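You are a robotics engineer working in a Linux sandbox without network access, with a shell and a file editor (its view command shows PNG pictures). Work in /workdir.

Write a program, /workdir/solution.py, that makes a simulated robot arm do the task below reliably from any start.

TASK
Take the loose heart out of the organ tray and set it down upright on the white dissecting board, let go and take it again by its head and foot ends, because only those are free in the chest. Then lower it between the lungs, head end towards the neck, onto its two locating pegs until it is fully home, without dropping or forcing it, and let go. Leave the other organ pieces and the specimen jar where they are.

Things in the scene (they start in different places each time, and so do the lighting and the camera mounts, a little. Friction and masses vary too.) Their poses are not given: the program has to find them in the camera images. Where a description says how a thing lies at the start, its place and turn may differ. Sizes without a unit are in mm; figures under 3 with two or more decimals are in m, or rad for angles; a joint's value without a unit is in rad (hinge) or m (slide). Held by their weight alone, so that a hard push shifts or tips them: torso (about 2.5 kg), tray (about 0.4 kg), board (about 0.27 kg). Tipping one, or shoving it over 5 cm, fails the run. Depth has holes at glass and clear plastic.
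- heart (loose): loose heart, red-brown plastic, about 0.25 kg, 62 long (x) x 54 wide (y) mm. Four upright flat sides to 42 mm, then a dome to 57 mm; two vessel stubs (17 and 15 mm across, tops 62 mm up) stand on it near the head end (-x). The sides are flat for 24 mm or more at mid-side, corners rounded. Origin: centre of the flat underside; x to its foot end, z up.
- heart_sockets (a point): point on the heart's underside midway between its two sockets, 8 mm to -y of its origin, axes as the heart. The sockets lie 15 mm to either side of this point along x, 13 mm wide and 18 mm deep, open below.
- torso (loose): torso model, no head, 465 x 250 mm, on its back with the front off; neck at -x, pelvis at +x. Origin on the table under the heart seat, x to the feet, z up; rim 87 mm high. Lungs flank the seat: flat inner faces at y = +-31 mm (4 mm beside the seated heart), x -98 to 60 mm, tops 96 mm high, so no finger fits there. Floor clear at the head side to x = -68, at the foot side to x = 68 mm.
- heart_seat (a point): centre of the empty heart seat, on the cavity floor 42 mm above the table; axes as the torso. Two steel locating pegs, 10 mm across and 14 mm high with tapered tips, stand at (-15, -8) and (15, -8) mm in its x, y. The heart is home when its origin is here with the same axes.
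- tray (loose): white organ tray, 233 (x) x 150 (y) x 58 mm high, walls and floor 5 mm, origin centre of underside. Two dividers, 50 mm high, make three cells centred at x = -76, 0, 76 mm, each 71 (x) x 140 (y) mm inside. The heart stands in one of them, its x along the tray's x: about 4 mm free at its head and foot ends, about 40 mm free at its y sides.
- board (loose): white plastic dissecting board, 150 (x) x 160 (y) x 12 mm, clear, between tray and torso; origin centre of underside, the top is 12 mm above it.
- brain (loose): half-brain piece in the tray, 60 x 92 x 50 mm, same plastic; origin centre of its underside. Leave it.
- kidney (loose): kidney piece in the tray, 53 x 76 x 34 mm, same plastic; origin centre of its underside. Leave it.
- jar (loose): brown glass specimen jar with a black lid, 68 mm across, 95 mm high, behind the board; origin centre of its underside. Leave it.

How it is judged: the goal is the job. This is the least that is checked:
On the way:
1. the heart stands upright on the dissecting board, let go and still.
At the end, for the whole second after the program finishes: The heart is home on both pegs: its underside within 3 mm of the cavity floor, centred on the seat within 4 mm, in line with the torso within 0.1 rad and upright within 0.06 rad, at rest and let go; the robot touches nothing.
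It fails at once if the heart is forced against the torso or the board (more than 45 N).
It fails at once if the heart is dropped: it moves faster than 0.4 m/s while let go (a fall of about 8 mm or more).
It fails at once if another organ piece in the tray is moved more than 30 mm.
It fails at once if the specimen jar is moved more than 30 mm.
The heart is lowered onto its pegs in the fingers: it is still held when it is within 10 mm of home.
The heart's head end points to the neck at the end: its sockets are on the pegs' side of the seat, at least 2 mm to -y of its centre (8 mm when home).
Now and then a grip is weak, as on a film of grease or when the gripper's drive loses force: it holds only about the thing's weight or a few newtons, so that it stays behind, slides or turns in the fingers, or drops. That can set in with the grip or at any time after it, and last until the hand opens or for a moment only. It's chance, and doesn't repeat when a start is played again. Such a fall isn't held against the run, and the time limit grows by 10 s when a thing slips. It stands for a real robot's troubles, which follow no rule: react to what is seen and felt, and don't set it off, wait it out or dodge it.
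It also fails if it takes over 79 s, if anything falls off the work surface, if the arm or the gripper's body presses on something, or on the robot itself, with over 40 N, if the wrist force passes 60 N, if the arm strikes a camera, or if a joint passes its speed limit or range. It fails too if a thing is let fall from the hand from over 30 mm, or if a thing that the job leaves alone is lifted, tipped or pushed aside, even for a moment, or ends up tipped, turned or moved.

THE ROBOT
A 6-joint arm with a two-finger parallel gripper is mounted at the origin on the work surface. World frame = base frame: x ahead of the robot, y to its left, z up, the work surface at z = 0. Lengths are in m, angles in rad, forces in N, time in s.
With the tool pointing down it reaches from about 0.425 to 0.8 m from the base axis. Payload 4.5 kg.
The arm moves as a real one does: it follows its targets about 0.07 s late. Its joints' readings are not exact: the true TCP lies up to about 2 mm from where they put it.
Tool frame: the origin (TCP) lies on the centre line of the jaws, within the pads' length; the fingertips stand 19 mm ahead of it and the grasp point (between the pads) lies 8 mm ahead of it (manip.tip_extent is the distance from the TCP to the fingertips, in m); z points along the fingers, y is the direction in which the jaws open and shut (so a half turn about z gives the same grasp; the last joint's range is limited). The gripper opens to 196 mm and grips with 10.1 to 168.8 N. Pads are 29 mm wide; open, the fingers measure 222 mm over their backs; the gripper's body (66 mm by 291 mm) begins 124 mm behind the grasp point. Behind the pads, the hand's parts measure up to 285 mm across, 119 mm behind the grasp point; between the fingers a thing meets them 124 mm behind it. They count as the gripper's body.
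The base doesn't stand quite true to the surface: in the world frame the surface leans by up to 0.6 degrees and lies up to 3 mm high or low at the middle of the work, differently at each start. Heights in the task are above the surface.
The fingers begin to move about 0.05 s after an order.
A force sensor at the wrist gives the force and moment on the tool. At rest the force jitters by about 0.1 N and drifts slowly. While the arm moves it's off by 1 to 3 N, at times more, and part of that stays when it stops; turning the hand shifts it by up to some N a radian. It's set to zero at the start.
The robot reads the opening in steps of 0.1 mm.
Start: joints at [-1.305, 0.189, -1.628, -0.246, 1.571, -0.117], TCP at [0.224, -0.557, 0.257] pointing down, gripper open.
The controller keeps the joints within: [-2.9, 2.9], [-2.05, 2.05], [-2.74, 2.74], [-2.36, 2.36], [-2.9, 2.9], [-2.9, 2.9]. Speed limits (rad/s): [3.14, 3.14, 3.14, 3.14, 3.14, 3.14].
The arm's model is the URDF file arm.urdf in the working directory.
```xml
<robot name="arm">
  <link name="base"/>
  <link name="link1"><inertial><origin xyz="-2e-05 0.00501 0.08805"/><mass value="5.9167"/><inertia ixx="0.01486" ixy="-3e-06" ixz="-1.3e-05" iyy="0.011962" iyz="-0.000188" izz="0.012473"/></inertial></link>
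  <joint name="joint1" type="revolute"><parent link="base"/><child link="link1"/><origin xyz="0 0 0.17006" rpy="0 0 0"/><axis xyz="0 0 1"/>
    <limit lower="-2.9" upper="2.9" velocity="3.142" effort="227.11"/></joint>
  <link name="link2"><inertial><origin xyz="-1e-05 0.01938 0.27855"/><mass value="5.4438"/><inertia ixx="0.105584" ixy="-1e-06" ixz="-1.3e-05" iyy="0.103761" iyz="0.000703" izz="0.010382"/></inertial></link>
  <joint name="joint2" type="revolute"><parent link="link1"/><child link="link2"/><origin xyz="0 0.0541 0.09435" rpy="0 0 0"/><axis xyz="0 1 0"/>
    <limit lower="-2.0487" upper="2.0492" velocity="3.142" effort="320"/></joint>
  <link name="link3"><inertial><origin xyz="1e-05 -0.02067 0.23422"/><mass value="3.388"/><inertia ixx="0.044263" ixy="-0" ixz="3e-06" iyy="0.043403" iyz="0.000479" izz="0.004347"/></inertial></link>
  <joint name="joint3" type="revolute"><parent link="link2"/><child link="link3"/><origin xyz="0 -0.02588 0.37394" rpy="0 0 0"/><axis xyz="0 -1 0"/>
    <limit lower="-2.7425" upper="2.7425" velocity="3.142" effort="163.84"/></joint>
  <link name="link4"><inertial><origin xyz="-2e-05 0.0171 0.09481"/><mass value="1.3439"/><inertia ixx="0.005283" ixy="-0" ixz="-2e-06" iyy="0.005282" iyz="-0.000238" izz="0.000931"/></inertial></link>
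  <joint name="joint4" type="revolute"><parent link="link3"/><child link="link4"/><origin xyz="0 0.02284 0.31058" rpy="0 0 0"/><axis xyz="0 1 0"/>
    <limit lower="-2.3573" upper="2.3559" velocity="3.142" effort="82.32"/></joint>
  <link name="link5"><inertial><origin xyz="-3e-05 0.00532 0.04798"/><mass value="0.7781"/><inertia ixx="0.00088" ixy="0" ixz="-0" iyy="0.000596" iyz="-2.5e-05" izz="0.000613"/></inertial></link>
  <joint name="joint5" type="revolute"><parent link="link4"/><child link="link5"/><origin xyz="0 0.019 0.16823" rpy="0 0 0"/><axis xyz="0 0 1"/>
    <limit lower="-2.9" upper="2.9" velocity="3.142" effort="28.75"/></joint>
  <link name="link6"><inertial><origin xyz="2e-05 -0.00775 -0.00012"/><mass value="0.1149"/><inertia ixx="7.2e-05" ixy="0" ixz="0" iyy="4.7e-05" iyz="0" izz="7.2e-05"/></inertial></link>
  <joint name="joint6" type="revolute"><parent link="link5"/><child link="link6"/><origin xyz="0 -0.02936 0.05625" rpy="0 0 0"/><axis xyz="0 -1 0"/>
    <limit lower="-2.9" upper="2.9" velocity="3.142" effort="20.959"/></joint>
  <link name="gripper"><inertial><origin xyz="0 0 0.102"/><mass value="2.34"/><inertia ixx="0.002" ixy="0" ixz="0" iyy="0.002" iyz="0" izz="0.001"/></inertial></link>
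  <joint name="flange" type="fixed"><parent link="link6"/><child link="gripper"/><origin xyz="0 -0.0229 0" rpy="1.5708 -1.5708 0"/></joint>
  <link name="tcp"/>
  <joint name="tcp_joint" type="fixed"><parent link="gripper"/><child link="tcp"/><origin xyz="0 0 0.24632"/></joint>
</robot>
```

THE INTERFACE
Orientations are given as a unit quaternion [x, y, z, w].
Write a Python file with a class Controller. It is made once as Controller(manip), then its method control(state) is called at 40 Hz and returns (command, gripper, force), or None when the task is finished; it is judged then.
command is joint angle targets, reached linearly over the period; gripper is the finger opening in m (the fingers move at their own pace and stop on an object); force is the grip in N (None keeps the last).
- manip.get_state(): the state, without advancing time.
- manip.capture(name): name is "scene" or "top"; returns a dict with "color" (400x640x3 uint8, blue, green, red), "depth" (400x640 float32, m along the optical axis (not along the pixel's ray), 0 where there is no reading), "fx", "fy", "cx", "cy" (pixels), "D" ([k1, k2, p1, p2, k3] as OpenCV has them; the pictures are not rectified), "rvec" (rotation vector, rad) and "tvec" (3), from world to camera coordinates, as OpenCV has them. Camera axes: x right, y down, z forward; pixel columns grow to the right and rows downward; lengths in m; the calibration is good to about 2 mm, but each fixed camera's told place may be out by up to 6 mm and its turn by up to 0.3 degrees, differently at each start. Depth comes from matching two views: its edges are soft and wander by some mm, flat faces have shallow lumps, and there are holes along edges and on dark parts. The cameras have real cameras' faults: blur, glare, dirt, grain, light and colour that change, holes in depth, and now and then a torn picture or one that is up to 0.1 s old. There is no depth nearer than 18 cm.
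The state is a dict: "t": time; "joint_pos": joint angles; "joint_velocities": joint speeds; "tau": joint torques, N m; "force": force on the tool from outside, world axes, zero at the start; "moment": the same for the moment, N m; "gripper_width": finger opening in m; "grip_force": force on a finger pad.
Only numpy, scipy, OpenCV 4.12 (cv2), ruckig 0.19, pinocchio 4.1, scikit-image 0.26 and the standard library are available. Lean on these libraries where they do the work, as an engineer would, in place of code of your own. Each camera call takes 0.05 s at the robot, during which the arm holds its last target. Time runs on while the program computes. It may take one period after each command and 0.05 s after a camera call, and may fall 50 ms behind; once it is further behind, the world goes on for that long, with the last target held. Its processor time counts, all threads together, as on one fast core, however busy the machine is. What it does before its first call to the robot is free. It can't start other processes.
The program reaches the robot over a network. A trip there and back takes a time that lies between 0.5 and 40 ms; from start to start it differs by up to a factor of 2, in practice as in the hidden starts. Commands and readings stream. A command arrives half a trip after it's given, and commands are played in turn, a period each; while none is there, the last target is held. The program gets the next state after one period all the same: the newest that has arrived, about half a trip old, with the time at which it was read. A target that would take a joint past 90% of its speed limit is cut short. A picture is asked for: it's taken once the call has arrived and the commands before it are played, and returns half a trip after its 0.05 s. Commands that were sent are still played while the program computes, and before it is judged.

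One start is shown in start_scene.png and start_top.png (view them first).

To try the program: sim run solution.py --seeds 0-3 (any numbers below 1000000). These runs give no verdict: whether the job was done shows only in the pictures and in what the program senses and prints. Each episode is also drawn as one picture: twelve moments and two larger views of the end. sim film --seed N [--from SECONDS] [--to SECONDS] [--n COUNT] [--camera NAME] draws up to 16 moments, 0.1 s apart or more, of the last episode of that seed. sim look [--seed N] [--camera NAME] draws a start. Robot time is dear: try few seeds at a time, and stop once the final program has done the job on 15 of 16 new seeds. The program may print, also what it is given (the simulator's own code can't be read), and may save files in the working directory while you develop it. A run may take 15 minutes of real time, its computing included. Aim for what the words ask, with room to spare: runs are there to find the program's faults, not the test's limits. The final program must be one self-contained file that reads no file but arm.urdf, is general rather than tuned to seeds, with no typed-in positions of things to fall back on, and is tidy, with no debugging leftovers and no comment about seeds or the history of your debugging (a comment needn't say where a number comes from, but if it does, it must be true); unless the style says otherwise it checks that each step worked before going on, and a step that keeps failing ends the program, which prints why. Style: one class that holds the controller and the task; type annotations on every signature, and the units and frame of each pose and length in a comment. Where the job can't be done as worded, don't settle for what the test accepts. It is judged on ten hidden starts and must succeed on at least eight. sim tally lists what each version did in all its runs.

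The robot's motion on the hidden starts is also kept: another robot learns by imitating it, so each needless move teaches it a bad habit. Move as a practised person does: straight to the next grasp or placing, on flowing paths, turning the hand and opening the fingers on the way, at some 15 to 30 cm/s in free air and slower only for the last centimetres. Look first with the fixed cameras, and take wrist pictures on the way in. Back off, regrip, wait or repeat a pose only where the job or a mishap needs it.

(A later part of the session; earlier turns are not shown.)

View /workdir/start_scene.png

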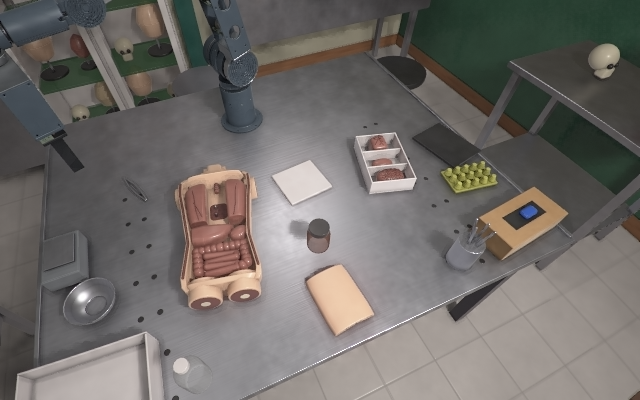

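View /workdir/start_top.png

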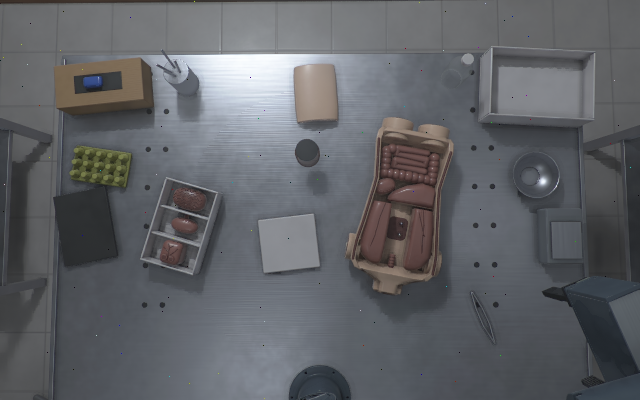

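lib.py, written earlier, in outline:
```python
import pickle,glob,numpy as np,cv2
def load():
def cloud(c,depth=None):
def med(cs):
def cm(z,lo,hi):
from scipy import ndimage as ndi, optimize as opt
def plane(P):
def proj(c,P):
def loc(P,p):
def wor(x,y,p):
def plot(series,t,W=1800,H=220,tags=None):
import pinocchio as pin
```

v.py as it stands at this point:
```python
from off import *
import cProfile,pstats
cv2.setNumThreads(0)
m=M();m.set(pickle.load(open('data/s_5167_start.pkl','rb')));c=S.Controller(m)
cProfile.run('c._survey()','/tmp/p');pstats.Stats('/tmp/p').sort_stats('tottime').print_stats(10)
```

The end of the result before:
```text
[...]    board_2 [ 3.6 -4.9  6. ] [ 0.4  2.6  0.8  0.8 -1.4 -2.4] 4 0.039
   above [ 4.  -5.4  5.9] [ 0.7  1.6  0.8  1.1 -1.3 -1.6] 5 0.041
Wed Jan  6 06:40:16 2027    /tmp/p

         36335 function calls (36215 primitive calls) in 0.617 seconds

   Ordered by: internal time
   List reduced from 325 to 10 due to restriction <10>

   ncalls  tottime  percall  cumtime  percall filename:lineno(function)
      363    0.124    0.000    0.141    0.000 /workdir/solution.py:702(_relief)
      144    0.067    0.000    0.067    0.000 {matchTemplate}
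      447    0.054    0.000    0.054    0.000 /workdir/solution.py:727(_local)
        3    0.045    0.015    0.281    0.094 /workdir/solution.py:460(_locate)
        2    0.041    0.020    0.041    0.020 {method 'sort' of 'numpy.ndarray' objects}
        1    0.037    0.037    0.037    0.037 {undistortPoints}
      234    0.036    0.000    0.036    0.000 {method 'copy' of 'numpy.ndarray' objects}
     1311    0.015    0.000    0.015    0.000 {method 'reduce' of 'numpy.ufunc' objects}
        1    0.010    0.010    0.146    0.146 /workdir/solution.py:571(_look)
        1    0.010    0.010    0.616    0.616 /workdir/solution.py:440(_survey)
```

```bash
cd /workdir; cat > wrap.py <<'E'

import pickle as _pk, sys as _sys
_Base=Controller
class Controller(_Base):
    def __init__(s,m):
        super().__init__(m);s.log=[];s.looks=0
    def control(s,st):
        r=super().control(st)
        s.log.append(dict(st,cmd=s.hand.copy(),tcp=s._hand_pose(st['joint_pos']),w=s.opening))
        if r is None:
            _pk.dump(dict(log=s.log),open('data/l_%d.pkl'%(s.torso[0]*1e4),'wb'));print('log',int(s.torso[0]*1e4),'corr',(s.correction*1e3).round(1))
        return r
    def _move(s,*legs):
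        who=_sys._getframe(1).f_code.co_name
        r=yield from super()._move(*legs)
        if not r:
            p=s._hand_pose(s.state['joint_pos']);ref=s._carrying(s.torso,SEAT_FLOOR) if who=='_seat' else s._carrying(s.board,BOARD_TOP) if who=='_set_on_board' else legs[-1][0]
            print('  %.2f %s stop'%(s.state['t'],who),((p-ref)[:3]*1e3).round(1),(s.forces[-1]-s.free_force).round(1),'LOST' if s.held_width is None else '')
        return r
    def _moved_heart(s,image):
        h=super()._moved_heart(image);print('  found',None if h is None else h.round(4),'board',s.board.round(3),'torso',s.torso.round(3))
        s.looks+=1;_pk.dump(dict(image=image,backdrop=s.backdrop,torso=s.torso,board=s.board,tray=s.tray),open('data/m_%d_%d.pkl'%(s.torso[0]*1e4,s.looks),'wb'))
        return h
E
cat solution.py wrap.py > dev.py; sim run dev.py --seeds 0-7 | grep -v drawn | cut -c1-200
```

```text
seed 0: ran (57.87 s, 1.2 s of it while the program computed)
  peaks (forces smoothed over 0.04 s; joint_speed as a share of its limit): {'wrist_N': 11.92, 'joint_speed': 0.57}
  printed:
      5.53 _set_on_board stop [ 130. -261.   46.] [-3.3 -2.1  3.2] LOST
    At 5.5 s: the heart slipped or was stopped on its way to the board.
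      found [ 0.5612 -0.228   0.0096  0.1969] board [ 0.432  0.037  0.    -0.023] torso [ 0.479  0.304  0.    -0.204]
      14.72 _set_on_board stop [0.1 0.  3.9] [-2.9 -0.9 10.1] 
      17.35 _seat stop [ -47.  -267.3  -29.6] [-0.1 -0.1 -8.3] 
    At 17.4 s: the heart slipped or would not go onto its pegs.
      19.50 _set_on_board stop [ 0.2 -0.  -0.1] [-6.8  0.6 17.7] 
      found [ 0.4313  0.0343  0.0107 -0.2531] board [ 0.432  0.037  0.    -0.023] torso [ 0.479  0.304  0.    -0.204]
      26.46 _seat stop [ -47.8 -270.    -0.6] [-7.1  1.4 15.4] 
    At 26.5 s: the heart slipped or would not go onto its pegs.
      26.63 _set_on_board stop [-0.8 -2.5 35.9] [-5.5  1.2  9.3] LOST
      26.83 _find_heart_again stop [  79.3  282.  -103.2] [  3.4  -1.1 -10.7] LOST
      found None board [ 0.432  0.037  0.    -0.023] torso [ 0.479  0.304  0.    -0.204]
      found [ 0.4329  0.0349  0.0118 -0.2994] board [ 0.432  0.037  0.    -0.023] torso [ 0.479  0.304  0.    -0.204]
      33.40 _seat stop [ -47.4 -269.3  -29.8] [ 0.3  0.2 -8.2] 
    At 33.4 s: the heart slipped or would not go onto its pegs.
      35.55 _set_on_board stop [ 0.2 -0.  -0.1] [-7.7  0.2 17.9] 
      found [ 0.4321  0.0376  0.0115 -0.3307] board [ 0.432  0.037  0.    -0.023] torso [ 0.479  0.304  0.    -0.204]
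      42.20 _seat stop [ -47.4 -266.7  -31.5] [ 1.9  0.4 -8.3] 
    At 42.2 s: the heart slipped or would not go onto its pegs.
      44.40 _set_on_board stop [ 0.4 -0.  -0.3] [-5.   0.8 14.6] 
      found [ 0.4321  0.0373  0.0114 -0.3415] board [ 0.432  0.037  0.    -0.023] torso [ 0.479  0.304  0.    -0.204]
      51.08 _seat stop [ -47.9 -266.9  -31.2] [ 1.  -0.  -8.3] 
    At 51.1 s: the heart slipped or would not go onto its pegs.
      53.27 _set_on_board stop [ 0.3 -0.  -0.5] [-6.4  0.  17.2] 
      found [ 0.4315  0.0373  0.011  -0.3494] board [ 0.432  0.037  0.    -0.023] torso [ 0.479  0.304  0.    -0.204]
    Giving up: the heart is not home after 6 attempts.
    log 4785 corr [-4.5 -1.5 -1.2 -1.4  0.9  0.2]
seed 1: ran (26.95 s, 0.39 s of it while the program computed)
  peaks (forces smoothed over 0.04 s; joint_speed as a share of its limit): {'wrist_N': 7.96, 'joint_speed': 0.57}
  printed:
      6.82 _set_on_board stop [ 42.7 289.4  21.4] [-1.3 -2.   8.8] 
      6.99 _set_on_board stop [ 43.6 290.   27.4] [-0.7 -1.   7.9] LOST
    At 7.0 s: the heart slipped or was stopped on its way to the board.
      7.19 _find_heart_again stop [-109.8  456.1 -113.5] [ 0.8  1.1 -9.2] LOST
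      found None board [0.524 0.097 0.    0.037] torso [ 0.559 -0.212  0.     0.184]
      found [ 0.5664  0.3899  0.0079 -0.0223] board [0.524 0.097 0.    0.037] torso [ 0.559 -0.212  0.     0.184]
      17.52 _set_on_board stop [-0.   0.2  2.8] [-1.9 -0.7  5.3] 
      23.98 _seat stop [0.  0.  0.3] [-1.6  1.5  4.5] 
    The heart is home.
    log 5593 corr [ 2.3 -2.3  2.1 -4.6 -0.8  0.3]
seed 2: ran (16.6 s, 0.19 s of it while the program computed)
  peaks (forces smoothed over 0.04 s; joint_speed as a share of its limit): {'wrist_N': 8.96, 'joint_speed': 0.57}
  printed:
      7.25 _set_on_board stop [ 0.4 -0.1 -0.3] [-4.7  0.3 12.9] 
      13.62 _seat stop [ 0.1  0.  -0.1] [-2.1 -1.   9.4] 
    The heart is home.
    log 5278 corr [-3.7 -1.4 -2.5 -1.   1.9 -0.3]
seed 3: ran (17.84 s, 0.17 s of it while the program computed)
  peaks (forces smoothed over 0.04 s; joint_speed as a share of its limit): {'wrist_N': 8.64, 'joint_speed': 0.57}
  printed:
      8.47 _set_on_board stop [ 0.1 -0.  -0.2] [-4.8  0.5  9.6] 
      14.88 _seat stop [ 0.2 -0.1  0.1] [-4.8  3.1 12.9] 
    The heart is home.
    log 4807 corr [-1.4  1.5 -4.   2.4 -0.3 -0.5]
seed 4: ran (17.65 s, 0.25 s of it while the program computed)
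  peaks (forces smoothed over 0.04 s; joint_speed as a share of its limit): {'wrist_N': 8.85, 'joint_speed': 0.57}
  printed:
      8.23 _set_on_board stop [ 0.2 -0.  -0.5] [-6.  -2.3 16.2] 
      14.68 _seat stop [ 0.1  0.  -0. ] [-3.  -1.9 10.2] 
    The heart is home.
    log 4884 corr [ 2.6 -1.2  4.3  0.2 -0.8  2.6]
seed 5: ran (18.51 s, 0.15 s of it while the program computed)
  peaks (forces smoothed over 0.04 s; joint_speed as a share of its limit): {'wrist_N': 11.72, 'joint_speed': 0.57}
  printed:
      9.16 _set_on_board stop [ 0.2  0.  -0.1] [-6.1 -0.7 14.7] 
      15.53 _seat stop [ 0.3 -0.1 -0.2] [-1.9  2.3  9.7] 
    The heart is home.
    log 4698 corr [ 0.5 -0.   3.1 -0.6  0.   3.2]
seed 6: ran (16.7 s, 0.28 s of it while the program computed)
  peaks (forces smoothed over 0.04 s; joint_speed as a share of its limit): {'wrist_N': 9.15, 'joint_speed': 0.57}
  printed:
      7.35 _set_on_board stop [ 0.1 -0.1  0.7] [-5.  -0.1 12.8] 
      13.72 _seat stop [0.1 0.  0.4] [-4.7 -2.3 12.2] 
    The heart is home.
    log 5185 corr [ 0.7 -1.7 -2.1  2.8 -0.5 -2.3]
seed 7: ran (33.84 s, 0.59 s of it while the program computed)
  peaks (forces smoothed over 0.04 s; joint_speed as a share of its limit): {'wrist_N': 9.69, 'joint_speed': 0.57}
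  printed:
      6.88 _set_on_board stop [ 43.2 317.5  50.3] [-1.1 -0.1  2.3] LOST
    At 6.9 s: the heart slipped or was stopped on its way to the board.
      found [0.5671 0.342  0.0058 0.2213] board [0.523 0.023 0.    0.001] torso [ 0.55  -0.227  0.    -0.116]
      14.72 _set_on_board stop [ 45.2 319.5  49.5] [-1.5  0.3  2.7] LOST
    At 14.7 s: the heart slipped or was stopped on its way to the board.
      found [0.5666 0.343  0.0059 0.2381] board [0.523 0.023 0.    0.001] torso [ 0.55  -0.227  0.    -0.116]
      24.53 _set_on_board stop [ 0.4 -0.1  1. ] [-4.3 -0.4 12.4] 
      30.86 _seat stop [ 0.2 -0.1 -0.2] [-0.8 -0.5  7. ] 
    The heart is home.
    log 5502 corr [ 0.2  3.   1.   0.4 -1.5 -2.2]
8 run
```

```bash
cd /workdir; cat > v.py <<'E'
from lib import *
np.set_printoptions(precision=1,suppress=True,linewidth=200)
for n,a,b in((4785,4.6,5.6),(4785,16.6,17.5),(4785,25.6,26.8),(5502,6.1,7),(5593,6.2,7.3),(5278,4.3,5.3)):
    L=pickle.load(open('data/l_%d.pkl'%n,'rb'))['log'];print(n)
    for l in L:
        if a<l['t']<b:print('%.3f z %.1f cmd %.1f w %.1f g %.1f'%(l['t'],l['tcp'][2]*1e3,l['cmd'][2]*1e3,l['gripper_width']*1e3,l['grip_force']),l['force'])
E
python v.py
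```

```text
4785
4.625 z 42.5 cmd 42.5 w 53.8 g 20.0 [-3.  -1.8 -0.3]
4.650 z 42.5 cmd 42.5 w 53.8 g 20.0 [-2.8 -1.6 -0.3]
4.850 z 42.5 cmd 42.5 w 53.8 g 17.6 [-3.1 -1.2 -0.2]
4.875 z 42.5 cmd 42.5 w 53.8 g 17.5 [-3.1 -1.  -0.1]
4.900 z 42.5 cmd 42.7 w 53.8 g 17.5 [-3.1 -0.8 -0.2]
4.925 z 42.5 cmd 43.0 w 53.8 g 17.5 [-3.2 -1.1 -0.2]
4.950 z 42.5 cmd 43.6 w 53.8 g 17.5 [-3.  -0.9 -0.2]
4.975 z 42.5 cmd 44.5 w 53.8 g 17.5 [-3.  -1.1 -0.2]
5.000 z 42.5 cmd 45.7 w 53.8 g 17.5 [-2.  -2.3 -0.1]
5.025 z 42.6 cmd 47.3 w 53.8 g 17.5 [-2.1 -2.  -1.3]
5.050 z 42.8 cmd 49.4 w 53.8 g 17.5 [-2.8 -2.  -2.5]
5.075 z 43.4 cmd 51.8 w 53.8 g 17.5 [-3.2 -2.4 -3.9]
5.100 z 44.4 cmd 54.6 w 53.8 g 17.5 [-4.4 -1.4 -4.3]
5.125 z 45.9 cmd 57.7 w 53.8 g 17.5 [-5.2 -2.1 -4.2]
5.150 z 48.0 cmd 61.0 w 53.6 g 17.5 [-5.5 -2.4 -4.4]
5.175 z 50.6 cmd 64.5 w 53.6 g 17.5 [-4.  -3.7 -3.4]
5.200 z 53.5 cmd 68.2 w 53.5 g 17.5 [-3.4 -3.  -3.1]
5.225 z 56.7 cmd 71.8 w 53.3 g 17.5 [-2.  -2.6 -1.7]
5.250 z 60.1 cmd 75.5 w 53.0 g 17.5 [-3.5 -3.3 -0.9]
5.275 z 63.7 cmd 79.1 w 52.6 g 17.5 [-4.2 -2.6 -1. ]
5.300 z 67.4 cmd 82.8 w 52.1 g 17.4 [-2.9 -1.7 -0.9]
5.325 z 71.3 cmd 86.5 w 50.4 g 17.2 [-4.6 -0.5  3.6]
5.350 z 75.6 cmd 90.2 w 44.6 g 2.3 [-1.7  0.4  5.9]
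5.375 z 79.5 cmd 93.3 w 40.2 g 0.0 [-3.  -1.6  1.1]
5.400 z 83.0 cmd 95.8 w 37.7 g 0.0 [-4.1 -0.6 -1.6]
5.425 z 86.5 cmd 97.6 w 36.2 g 0.0 [-3.9 -1.1 -0.4]
5.450 z 89.9 cmd 98.9 w 35.3 g 0.0 [-4.1 -1.6  1.3]
5.475 z 92.9 cmd 99.5 w 34.7 g 0.0 [-3.7 -1.5  1.7]
5.500 z 95.5 cmd 99.5 w 34.4 g 0.0 [-4.2 -2.3  2. ]
5.525 z 97.5 cmd 99.5 w 34.3 g 0.0 [-3.3 -2.1  3.2]
5.550 z 98.8 cmd 99.6 w 34.1 g 0.0 [-3.2 -1.2  3.4]
5.575 z 99.6 cmd 99.7 w 34.1 g 0.0 [-3.3 -1.5  1.9]
4785
16.625 z 50.9 cmd 50.8 w 75.1 g 0.0 [-2.8 -4.7 -0.2]
16.650 z 50.9 cmd 50.8 w 73.2 g 0.0 [-2.8 -4.7 -0.1]
16.675 z 50.9 cmd 50.8 w 71.4 g 0.0 [-2.8 -4.6 -0. ]
16.700 z 50.9 cmd 50.8 w 69.7 g 0.0 [-2.  -4.5  0.6]
16.725 z 50.9 cmd 50.8 w 68.2 g 0.1 [-2.2 -4.4  0.3]
16.750 z 50.9 cmd 50.8 w 66.6 g 0.2 [-2.4 -4.5  0.1]
16.775 z 50.9 cmd 50.8 w 65.1 g 0.2 [-2.2 -4.6  0.3]
16.800 z 50.9 cmd 50.8 w 63.6 g 0.2 [-2.  -4.7  0.5]
16.825 z 50.9 cmd 50.8 w 62.1 g 3.3 [-2.8 -4.7  1.2]
16.850 z 50.9 cmd 50.8 w 61.8 g 19.9 [-2.2 -5.   0.9]
16.875 z 50.9 cmd 50.8 w 61.8 g 19.9 [-2.1 -4.9  0.9]
16.900 z 50.9 cmd 50.8 w 61.8 g 20.0 [-2.2 -5.   1.1]
17.100 z 50.9 cmd 50.8 w 61.8 g 20.0 [-3.2 -4.9  2.5]
17.125 z 50.9 cmd 50.9 w 61.8 g 20.0 [-3.4 -5.2  2.7]
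17.150 z 50.9 cmd 51.0 w 61.8 g 20.0 [-3.6 -5.3  2.5]
17.175 z 50.9 cmd 51.3 w 61.8 g 20.0 [-3.4 -5.   2.6]
17.200 z 50.9 cmd 51.9 w 61.8 g 20.0 [-3.4 -5.2  2.8]
17.225 z 50.9 cmd 52.8 w 61.8 g 20.0 [-2.7 -5.2  2.6]
17.250 z 50.9 cmd 54.0 w 61.8 g 19.9 [-1.9 -4.7 -0.2]
17.275 z 50.9 cmd 55.6 w 61.8 g 19.9 [-1.7 -5.  -2.9]
17.300 z 51.1 cmd 57.5 w 61.8 g 19.9 [-3.6 -4.6 -4.5]
17.325 z 51.7 cmd 59.9 w 61.8 g 19.9 [-3.8 -4.5 -5.3]
17.350 z 52.7 cmd 55.6 w 61.8 g 19.9 [-3.3 -5.  -5.7]
17.375 z 54.3 cmd 55.6 w 61.8 g 19.9 [-3.7 -5.3 -5.8]
17.400 z 55.7 cmd 55.8 w 61.8 g 19.9 [-4.3 -4.5  3.8]
17.425 z 56.0 cmd 56.1 w 61.8 g 19.9 [-3.7 -5.3 -2.8]
17.450 z 56.0 cmd 56.7 w 61.8 g 19.9 [-2.9 -5.7 -3.5]
17.475 z 56.0 cmd 57.6 w 61.8 g 19.9 [-1.8 -4.9 -3.5]
4785
25.608 z 49.8 cmd 49.6 w 66.2 g 0.0 [-2.7 -4.7  0. ]
25.633 z 49.8 cmd 49.6 w 64.7 g 0.1 [-2.4 -5.1  0.6]
25.658 z 49.8 cmd 49.6 w 63.2 g 0.1 [-2.2 -4.9  0.5]
25.683 z 49.8 cmd 49.6 w 61.8 g 20.8 [-2.8 -4.4  1.4]
25.708 z 49.8 cmd 49.6 w 61.8 g 20.0 [-3.1 -4.6  1.3]
25.733 z 49.8 cmd 49.6 w 61.8 g 19.9 [-3.2 -4.6  2.1]
25.758 z 49.8 cmd 49.6 w 61.8 g 20.0 [-3.4 -4.4  2.3]
25.958 z 49.8 cmd 49.6 w 61.8 g 15.4 [-2.3 -4.9  1.4]
25.983 z 49.8 cmd 49.7 w 61.8 g 15.3 [-2.2 -4.6  1.6]
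26.008 z 49.8 cmd 49.8 w 61.8 g 15.3 [-2.1 -4.8  1.4]
26.033 z 49.8 cmd 50.2 w 61.8 g 15.3 [-2.1 -4.8  1.6]
26.058 z 49.8 cmd 50.7 w 61.8 g 15.3 [-2.2 -4.8  1.8]
26.083 z 49.8 cmd 51.6 w 61.8 g 15.3 [-1.7 -4.8  1.5]
26.108 z 49.8 cmd 52.8 w 61.8 g 15.3 [-1.2 -5.1  0.3]
26.133 z 49.8 cmd 54.5 w 61.8 g 15.3 [-1.9 -5.1 -1.7]
26.158 z 50.1 cmd 56.5 w 61.8 g 15.3 [-2.1 -5.6 -3.6]
26.183 z 50.7 cmd 58.9 w 61.8 g 15.3 [-3.3 -5.1 -3.5]
26.208 z 51.9 cmd 61.7 w 61.7 g 15.3 [-3.2 -5.4 -3.7]
26.233 z 53.5 cmd 64.8 w 61.7 g 15.3 [-2.9 -5.  -2.8]
26.258 z 55.5 cmd 68.1 w 61.5 g 15.3 [-2.8 -5.  -2.6]
26.283 z 58.0 cmd 71.6 w 61.5 g 15.3 [-3.1 -3.9 -2.2]
26.308 z 60.7 cmd 75.2 w 61.4 g 15.3 [-2.3 -4.8 -2.8]
26.333 z 63.8 cmd 78.8 w 61.2 g 15.3 [-1.7 -5.7 -1.7]
26.358 z 67.1 cmd 82.5 w 60.9 g 15.3 [-2.5 -6.5 -1.9]
26.383 z 70.6 cmd 86.1 w 60.8 g 15.3 [-2.7 -7.  -1.3]
26.408 z 74.2 cmd 89.8 w 60.3 g 15.0 [-2.2 -5.7 -0.5]
26.433 z 77.9 cmd 93.5 w 59.0 g 15.2 [-4.3 -5.9  3.6]
26.458 z 81.8 cmd 86.2 w 54.7 g 18.4 [-9.2 -3.6 14.7]
26.483 z 85.7 cmd 86.2 w 48.3 g 0.0 [-2.2 -5.   1.7]
26.508 z 88.5 cmd 86.2 w 44.4 g 0.0 [-3.  -3.8 12.7]
26.533 z 88.8 cmd 86.3 w 42.2 g 0.3 [-2.9 -4.3  1. ]
26.558 z 88.2 cmd 86.3 w 41.0 g 0.2 [-2.3 -4.4  0.1]
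26.583 z 87.6 cmd 86.3 w 40.1 g 0.2 [-3.1 -5.1 -0.4]
26.608 z 87.1 cmd 86.3 w 39.6 g 1.2 [-4.3 -4.4  1.5]
26.633 z 86.8 cmd 86.3 w 39.5 g 5.9 [-7.6 -3.8  8.7]
26.658 z 86.9 cmd 86.4 w 39.3 g 4.4 [-5.3 -3.9  8.1]
26.683 z 86.9 cmd 86.5 w 39.2 g 4.3 [-5.8 -4.2  7.3]
26.708 z 86.9 cmd 86.9 w 39.9 g 0.6 [-2.8 -4.9  1.6]
26.733 z 86.8 cmd 87.5 w 42.8 g 0.0 [-3.2 -5.  -0.9]
26.758 z 86.8 cmd 88.3 w 46.6 g 0.0 [-2.3 -5.2  0.1]
26.783 z 86.6 cmd 89.6 w 51.3 g 0.0 [-2.8 -5.5 -0.6]
5502
6.200 z 44.1 cmd 44.0 w 53.8 g 20.0 [-1.6  1.2  0.5]
6.225 z 44.1 cmd 44.1 w 53.8 g 20.0 [-1.7  1.2  0.4]
6.250 z 44.1 cmd 44.3 w 53.8 g 20.0 [-1.8  1.4  0.5]
6.275 z 44.1 cmd 44.6 w 53.8 g 20.0 [-1.7  1.4  0.5]
6.300 z 44.1 cmd 45.1 w 53.8 g 20.0 [-1.8  1.3  0.6]
6.325 z 44.1 cmd 46.0 w 53.8 g 20.0 [-1.6  1.2  0.4]
6.350 z 44.1 cmd 47.2 w 53.8 g 20.0 [-0.3  1.8  0.5]
6.375 z 44.1 cmd 48.8 w 53.8 g 20.0 [-0.5  1.4 -1.1]
6.400 z 44.3 cmd 50.8 w 53.8 g 20.0 [-0.4  1.1 -2.2]
6.425 z 44.8 cmd 53.2 w 53.8 g 20.0 [-1.1  1.  -3. ]
6.450 z 45.6 cmd 55.9 w 53.8 g 20.0 [-0.9  0.7 -3.6]
6.475 z 47.1 cmd 59.0 w 53.8 g 20.0 [-1.8  0.9 -2.9]
6.500 z 49.0 cmd 62.2 w 53.6 g 20.0 [-1.9  0.6 -2.7]
6.525 z 51.5 cmd 65.7 w 53.6 g 20.0 [-1.6  0.3 -3.2]
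6.550 z 54.5 cmd 69.2 w 53.5 g 20.0 [-1.7  0.4 -2.7]
6.575 z 57.8 cmd 72.8 w 53.2 g 20.0 [-1.6 -0.1 -1.6]
6.600 z 61.3 cmd 76.4 w 52.9 g 20.0 [-0.9 -0.6 -0.6]
6.625 z 64.9 cmd 79.9 w 52.6 g 20.0 [-0.6 -1.1  1.1]
6.650 z 68.6 cmd 83.5 w 52.3 g 20.0 [-0.8  0.5  1.4]
6.675 z 72.4 cmd 87.1 w 51.4 g 20.4 [-2.4  0.4  3.6]
6.700 z 76.5 cmd 90.7 w 47.4 g 10.1 [-2.4  0.3  8.3]
6.725 z 80.7 cmd 93.7 w 42.0 g 0.0 [-1.5 -0.3  1.4]
6.750 z 84.3 cmd 96.1 w 38.7 g 0.0 [-2.3 -0.4  0.9]
6.775 z 87.7 cmd 97.9 w 36.8 g 0.0 [-1.1 -1.8  1. ]
6.800 z 90.9 cmd 99.1 w 35.6 g 0.0 [-2.2 -0.5  1.8]
6.825 z 93.8 cmd 99.7 w 35.0 g 0.0 [-1.5 -0.8  1.3]
6.850 z 96.3 cmd 99.7 w 34.6 g 0.0 [-0.7 -0.8  2.3]
6.875 z 98.2 cmd 99.7 w 34.3 g 0.0 [-1.1 -0.1  2.3]
6.900 z 99.5 cmd 99.8 w 34.3 g 0.0 [-1.   0.5  2.4]
6.925 z 100.1 cmd 100.0 w 34.1 g 0.0 [-1.2  0.2  2.1]
6.950 z 100.3 cmd 100.3 w 35.0 g 0.0 [-1.6  0.4  1.3]
6.975 z 100.2 cmd 100.8 w 37.7 g 0.0 [-1.9  0.   1. ]
5593
6.342 z 42.7 cmd 42.7 w 53.8 g 20.0 [0.6 2.5 0. ]
6.367 z 42.7 cmd 42.7 w 53.8 g 20.0 [ 0.7  2.2 -0.1]
6.392 z 42.7 cmd 42.9 w 53.8 g 20.0 [0.7 2.4 0.1]
6.417 z 42.7 cmd 43.2 w 53.8 g 20.0 [0.8 2.3 0. ]
6.442 z 42.7 cmd 43.8 w 53.8 g 20.0 [ 0.8  2.4 -0.1]
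6.467 z 42.7 cmd 44.6 w 53.8 g 20.0 [ 0.8  2.5 -0. ]
6.492 z 42.7 cmd 45.8 w 53.8 g 20.0 [1.7 2.8 0.4]
6.517 z 42.7 cmd 47.4 w 53.8 g 20.0 [ 1.2  2.5 -1. ]
6.542 z 42.9 cmd 49.4 w 53.8 g 20.0 [ 0.9  2.9 -2.1]
6.567 z 43.3 cmd 51.8 w 53.8 g 20.0 [ 0.4  3.  -2.9]
6.592 z 44.2 cmd 54.5 w 53.6 g 20.0 [ 0.4  2.3 -3.6]
6.617 z 45.7 cmd 57.6 w 53.6 g 20.0 [ 0.3  2.7 -4. ]
6.642 z 47.7 cmd 60.8 w 53.6 g 20.0 [ 0.3  1.5 -2.9]
6.667 z 50.2 cmd 64.3 w 53.5 g 20.0 [-0.1  1.2 -1.9]
6.692 z 53.1 cmd 67.8 w 53.2 g 20.0 [-0.7  0.5 -0.9]
6.717 z 56.4 cmd 71.4 w 53.0 g 20.0 [-0.9 -0.3 -0.8]
6.742 z 59.9 cmd 75.0 w 52.6 g 20.0 [0.1 0.4 0.7]
6.767 z 63.6 cmd 78.5 w 52.3 g 20.0 [-0.1  1.3  0.5]
6.792 z 67.4 cmd 82.1 w 51.4 g 19.6 [-1.1  1.   1.2]
6.817 z 71.5 cmd 75.0 w 48.0 g 20.6 [-0.7  0.5  8.8]
6.842 z 75.8 cmd 75.0 w 42.3 g 0.0 [1.1 4.6 0.1]
6.867 z 79.0 cmd 75.0 w 38.9 g 0.0 [ 0.6  3.  10.6]
6.892 z 79.8 cmd 75.0 w 37.0 g 0.8 [4.1 1.6 5.9]
6.917 z 79.2 cmd 75.0 w 35.8 g 0.1 [0.1 3.5 1. ]
6.942 z 78.3 cmd 75.0 w 35.0 g 0.2 [1.2 1.6 0.2]
6.967 z 77.5 cmd 75.0 w 34.6 g 7.8 [-0.7  3.5  3.2]
6.992 z 77.4 cmd 75.0 w 34.4 g 13.0 [-0.   1.6  7.9]
7.017 z 77.5 cmd 75.1 w 34.4 g 14.0 [ 0.2 -0.1  7.8]
7.042 z 77.5 cmd 75.3 w 34.3 g 14.9 [0.3 0.3 7.7]
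7.067 z 77.5 cmd 75.6 w 35.2 g 1.0 [1.9 3.1 3.5]
7.092 z 77.3 cmd 76.2 w 38.0 g 0.0 [1.3 2.1 0.1]
7.117 z 77.0 cmd 77.0 w 41.9 g 0.0 [ 0.3  3.1 -0. ]
7.142 z 76.9 cmd 78.3 w 46.5 g 0.0 [0.9 2.2 0.4]
7.167 z 76.7 cmd 79.9 w 51.4 g 0.0 [1.1 3.2 0.5]
7.192 z 76.5 cmd 77.0 w 56.6 g 0.0 [ 0.8  2.7 -1.3]
7.217 z 76.6 cmd 77.0 w 62.0 g 0.0 [ 0.5  2.1 -2.4]
7.242 z 77.0 cmd 77.0 w 67.3 g 0.0 [-0.5  1.4  1.6]
7.267 z 77.0 cmd 77.0 w 72.9 g 0.0 [ 1.1  1.6 -0.4]
7.292 z 77.1 cmd 77.0 w 76.6 g 0.0 [0.8 1.9 0.1]
5278
4.350 z 38.4 cmd 38.4 w 53.9 g 20.0 [0.6 0.1 0.1]
4.375 z 38.4 cmd 38.4 w 53.9 g 20.0 [0.6 0.2 0.1]
4.400 z 38.4 cmd 38.6 w 53.9 g 20.0 [ 0.6  0.2 -0.1]
4.425 z 38.4 cmd 38.9 w 53.9 g 20.0 [0.4 0.  0.3]
4.450 z 38.4 cmd 39.5 w 53.9 g 20.0 [0.6 0.1 0.2]
4.475 z 38.4 cmd 40.4 w 53.9 g 20.0 [0.6 0.2 0.1]
4.500 z 38.4 cmd 41.6 w 53.9 g 20.0 [ 1.4 -0.2  1. ]
4.525 z 38.4 cmd 43.2 w 53.9 g 20.0 [ 0.7 -0.3 -1.1]
4.550 z 38.4 cmd 45.3 w 53.9 g 20.0 [ 0.6  0.3 -3.6]
4.575 z 38.7 cmd 47.7 w 53.9 g 20.0 [ 0.3  1.2 -4.5]
4.600 z 39.5 cmd 50.5 w 53.9 g 20.0 [-0.   0.7 -5.2]
4.625 z 40.8 cmd 53.6 w 53.9 g 20.0 [-0.5  0.  -5.3]
4.650 z 42.8 cmd 56.9 w 53.9 g 20.0 [-0.2 -0.1 -5. ]
4.675 z 45.4 cmd 60.4 w 53.9 g 20.0 [-0.2  0.6 -4.2]
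4.700 z 48.4 cmd 64.0 w 53.9 g 20.0 [ 0.1 -0.4 -3.7]
4.725 z 51.9 cmd 67.7 w 53.9 g 20.0 [ 0.9  0.4 -3.8]
4.750 z 55.6 cmd 71.3 w 53.9 g 20.0 [ 0.9  0.4 -3.6]
4.775 z 59.4 cmd 75.0 w 53.9 g 20.0 [ 1.8  0.4 -4. ]
4.800 z 63.2 cmd 78.7 w 53.9 g 20.0 [ 1.   1.2 -3.8]
4.825 z 67.1 cmd 82.3 w 53.9 g 20.0 [ 0.6  1.7 -3.6]
4.850 z 70.9 cmd 86.0 w 53.9 g 20.0 [ 0.4  1.5 -3.9]
4.875 z 74.7 cmd 89.7 w 53.9 g 20.0 [ 1.2  0.  -2.6]
4.900 z 78.4 cmd 93.3 w 53.9 g 20.0 [-0.  -0.  -3.3]
4.925 z 82.1 cmd 96.8 w 53.9 g 20.0 [-1.1 -0.2 -3.9]
4.950 z 85.8 cmd 100.1 w 53.9 g 20.0 [ 0.   0.3 -4.1]
4.975 z 89.4 cmd 103.3 w 53.9 g 20.0 [-0.6 -0.3 -5. ]
5.000 z 93.0 cmd 106.1 w 53.9 g 20.0 [-0.4 -0.3 -5.9]
5.025 z 96.6 cmd 108.7 w 53.9 g 20.0 [ 0.  -1.  -3.8]
5.050 z 100.0 cmd 110.8 w 53.9 g 20.0 [-0.7 -1.4 -3.1]
5.075 z 103.2 cmd 112.6 w 53.9 g 20.0 [ 0.2 -1.4 -4.7]
5.100 z 106.3 cmd 114.0 w 53.9 g 20.0 [ 2.  -3.6 -3.9]
5.125 z 109.1 cmd 115.1 w 53.9 g 20.0 [ 1.1 -4.1 -2.2]
5.150 z 111.5 cmd 115.8 w 53.9 g 20.0 [ 0.2 -3.9 -1.9]
5.175 z 113.5 cmd 116.4 w 53.9 g 20.0 [ 0.9 -3.6 -1.9]
5.200 z 114.8 cmd 116.8 w 53.9 g 20.0 [ 1.2 -2.6 -3.4]
5.225 z 115.8 cmd 117.1 w 53.9 g 20.0 [ 1.3 -2.  -3.3]
5.250 z 116.5 cmd 117.4 w 53.9 g 20.0 [ 1.9 -0.6 -2.1]
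5.275 z 117.0 cmd 117.7 w 53.9 g 20.0 [ 1.5 -0.4 -2. ]
```

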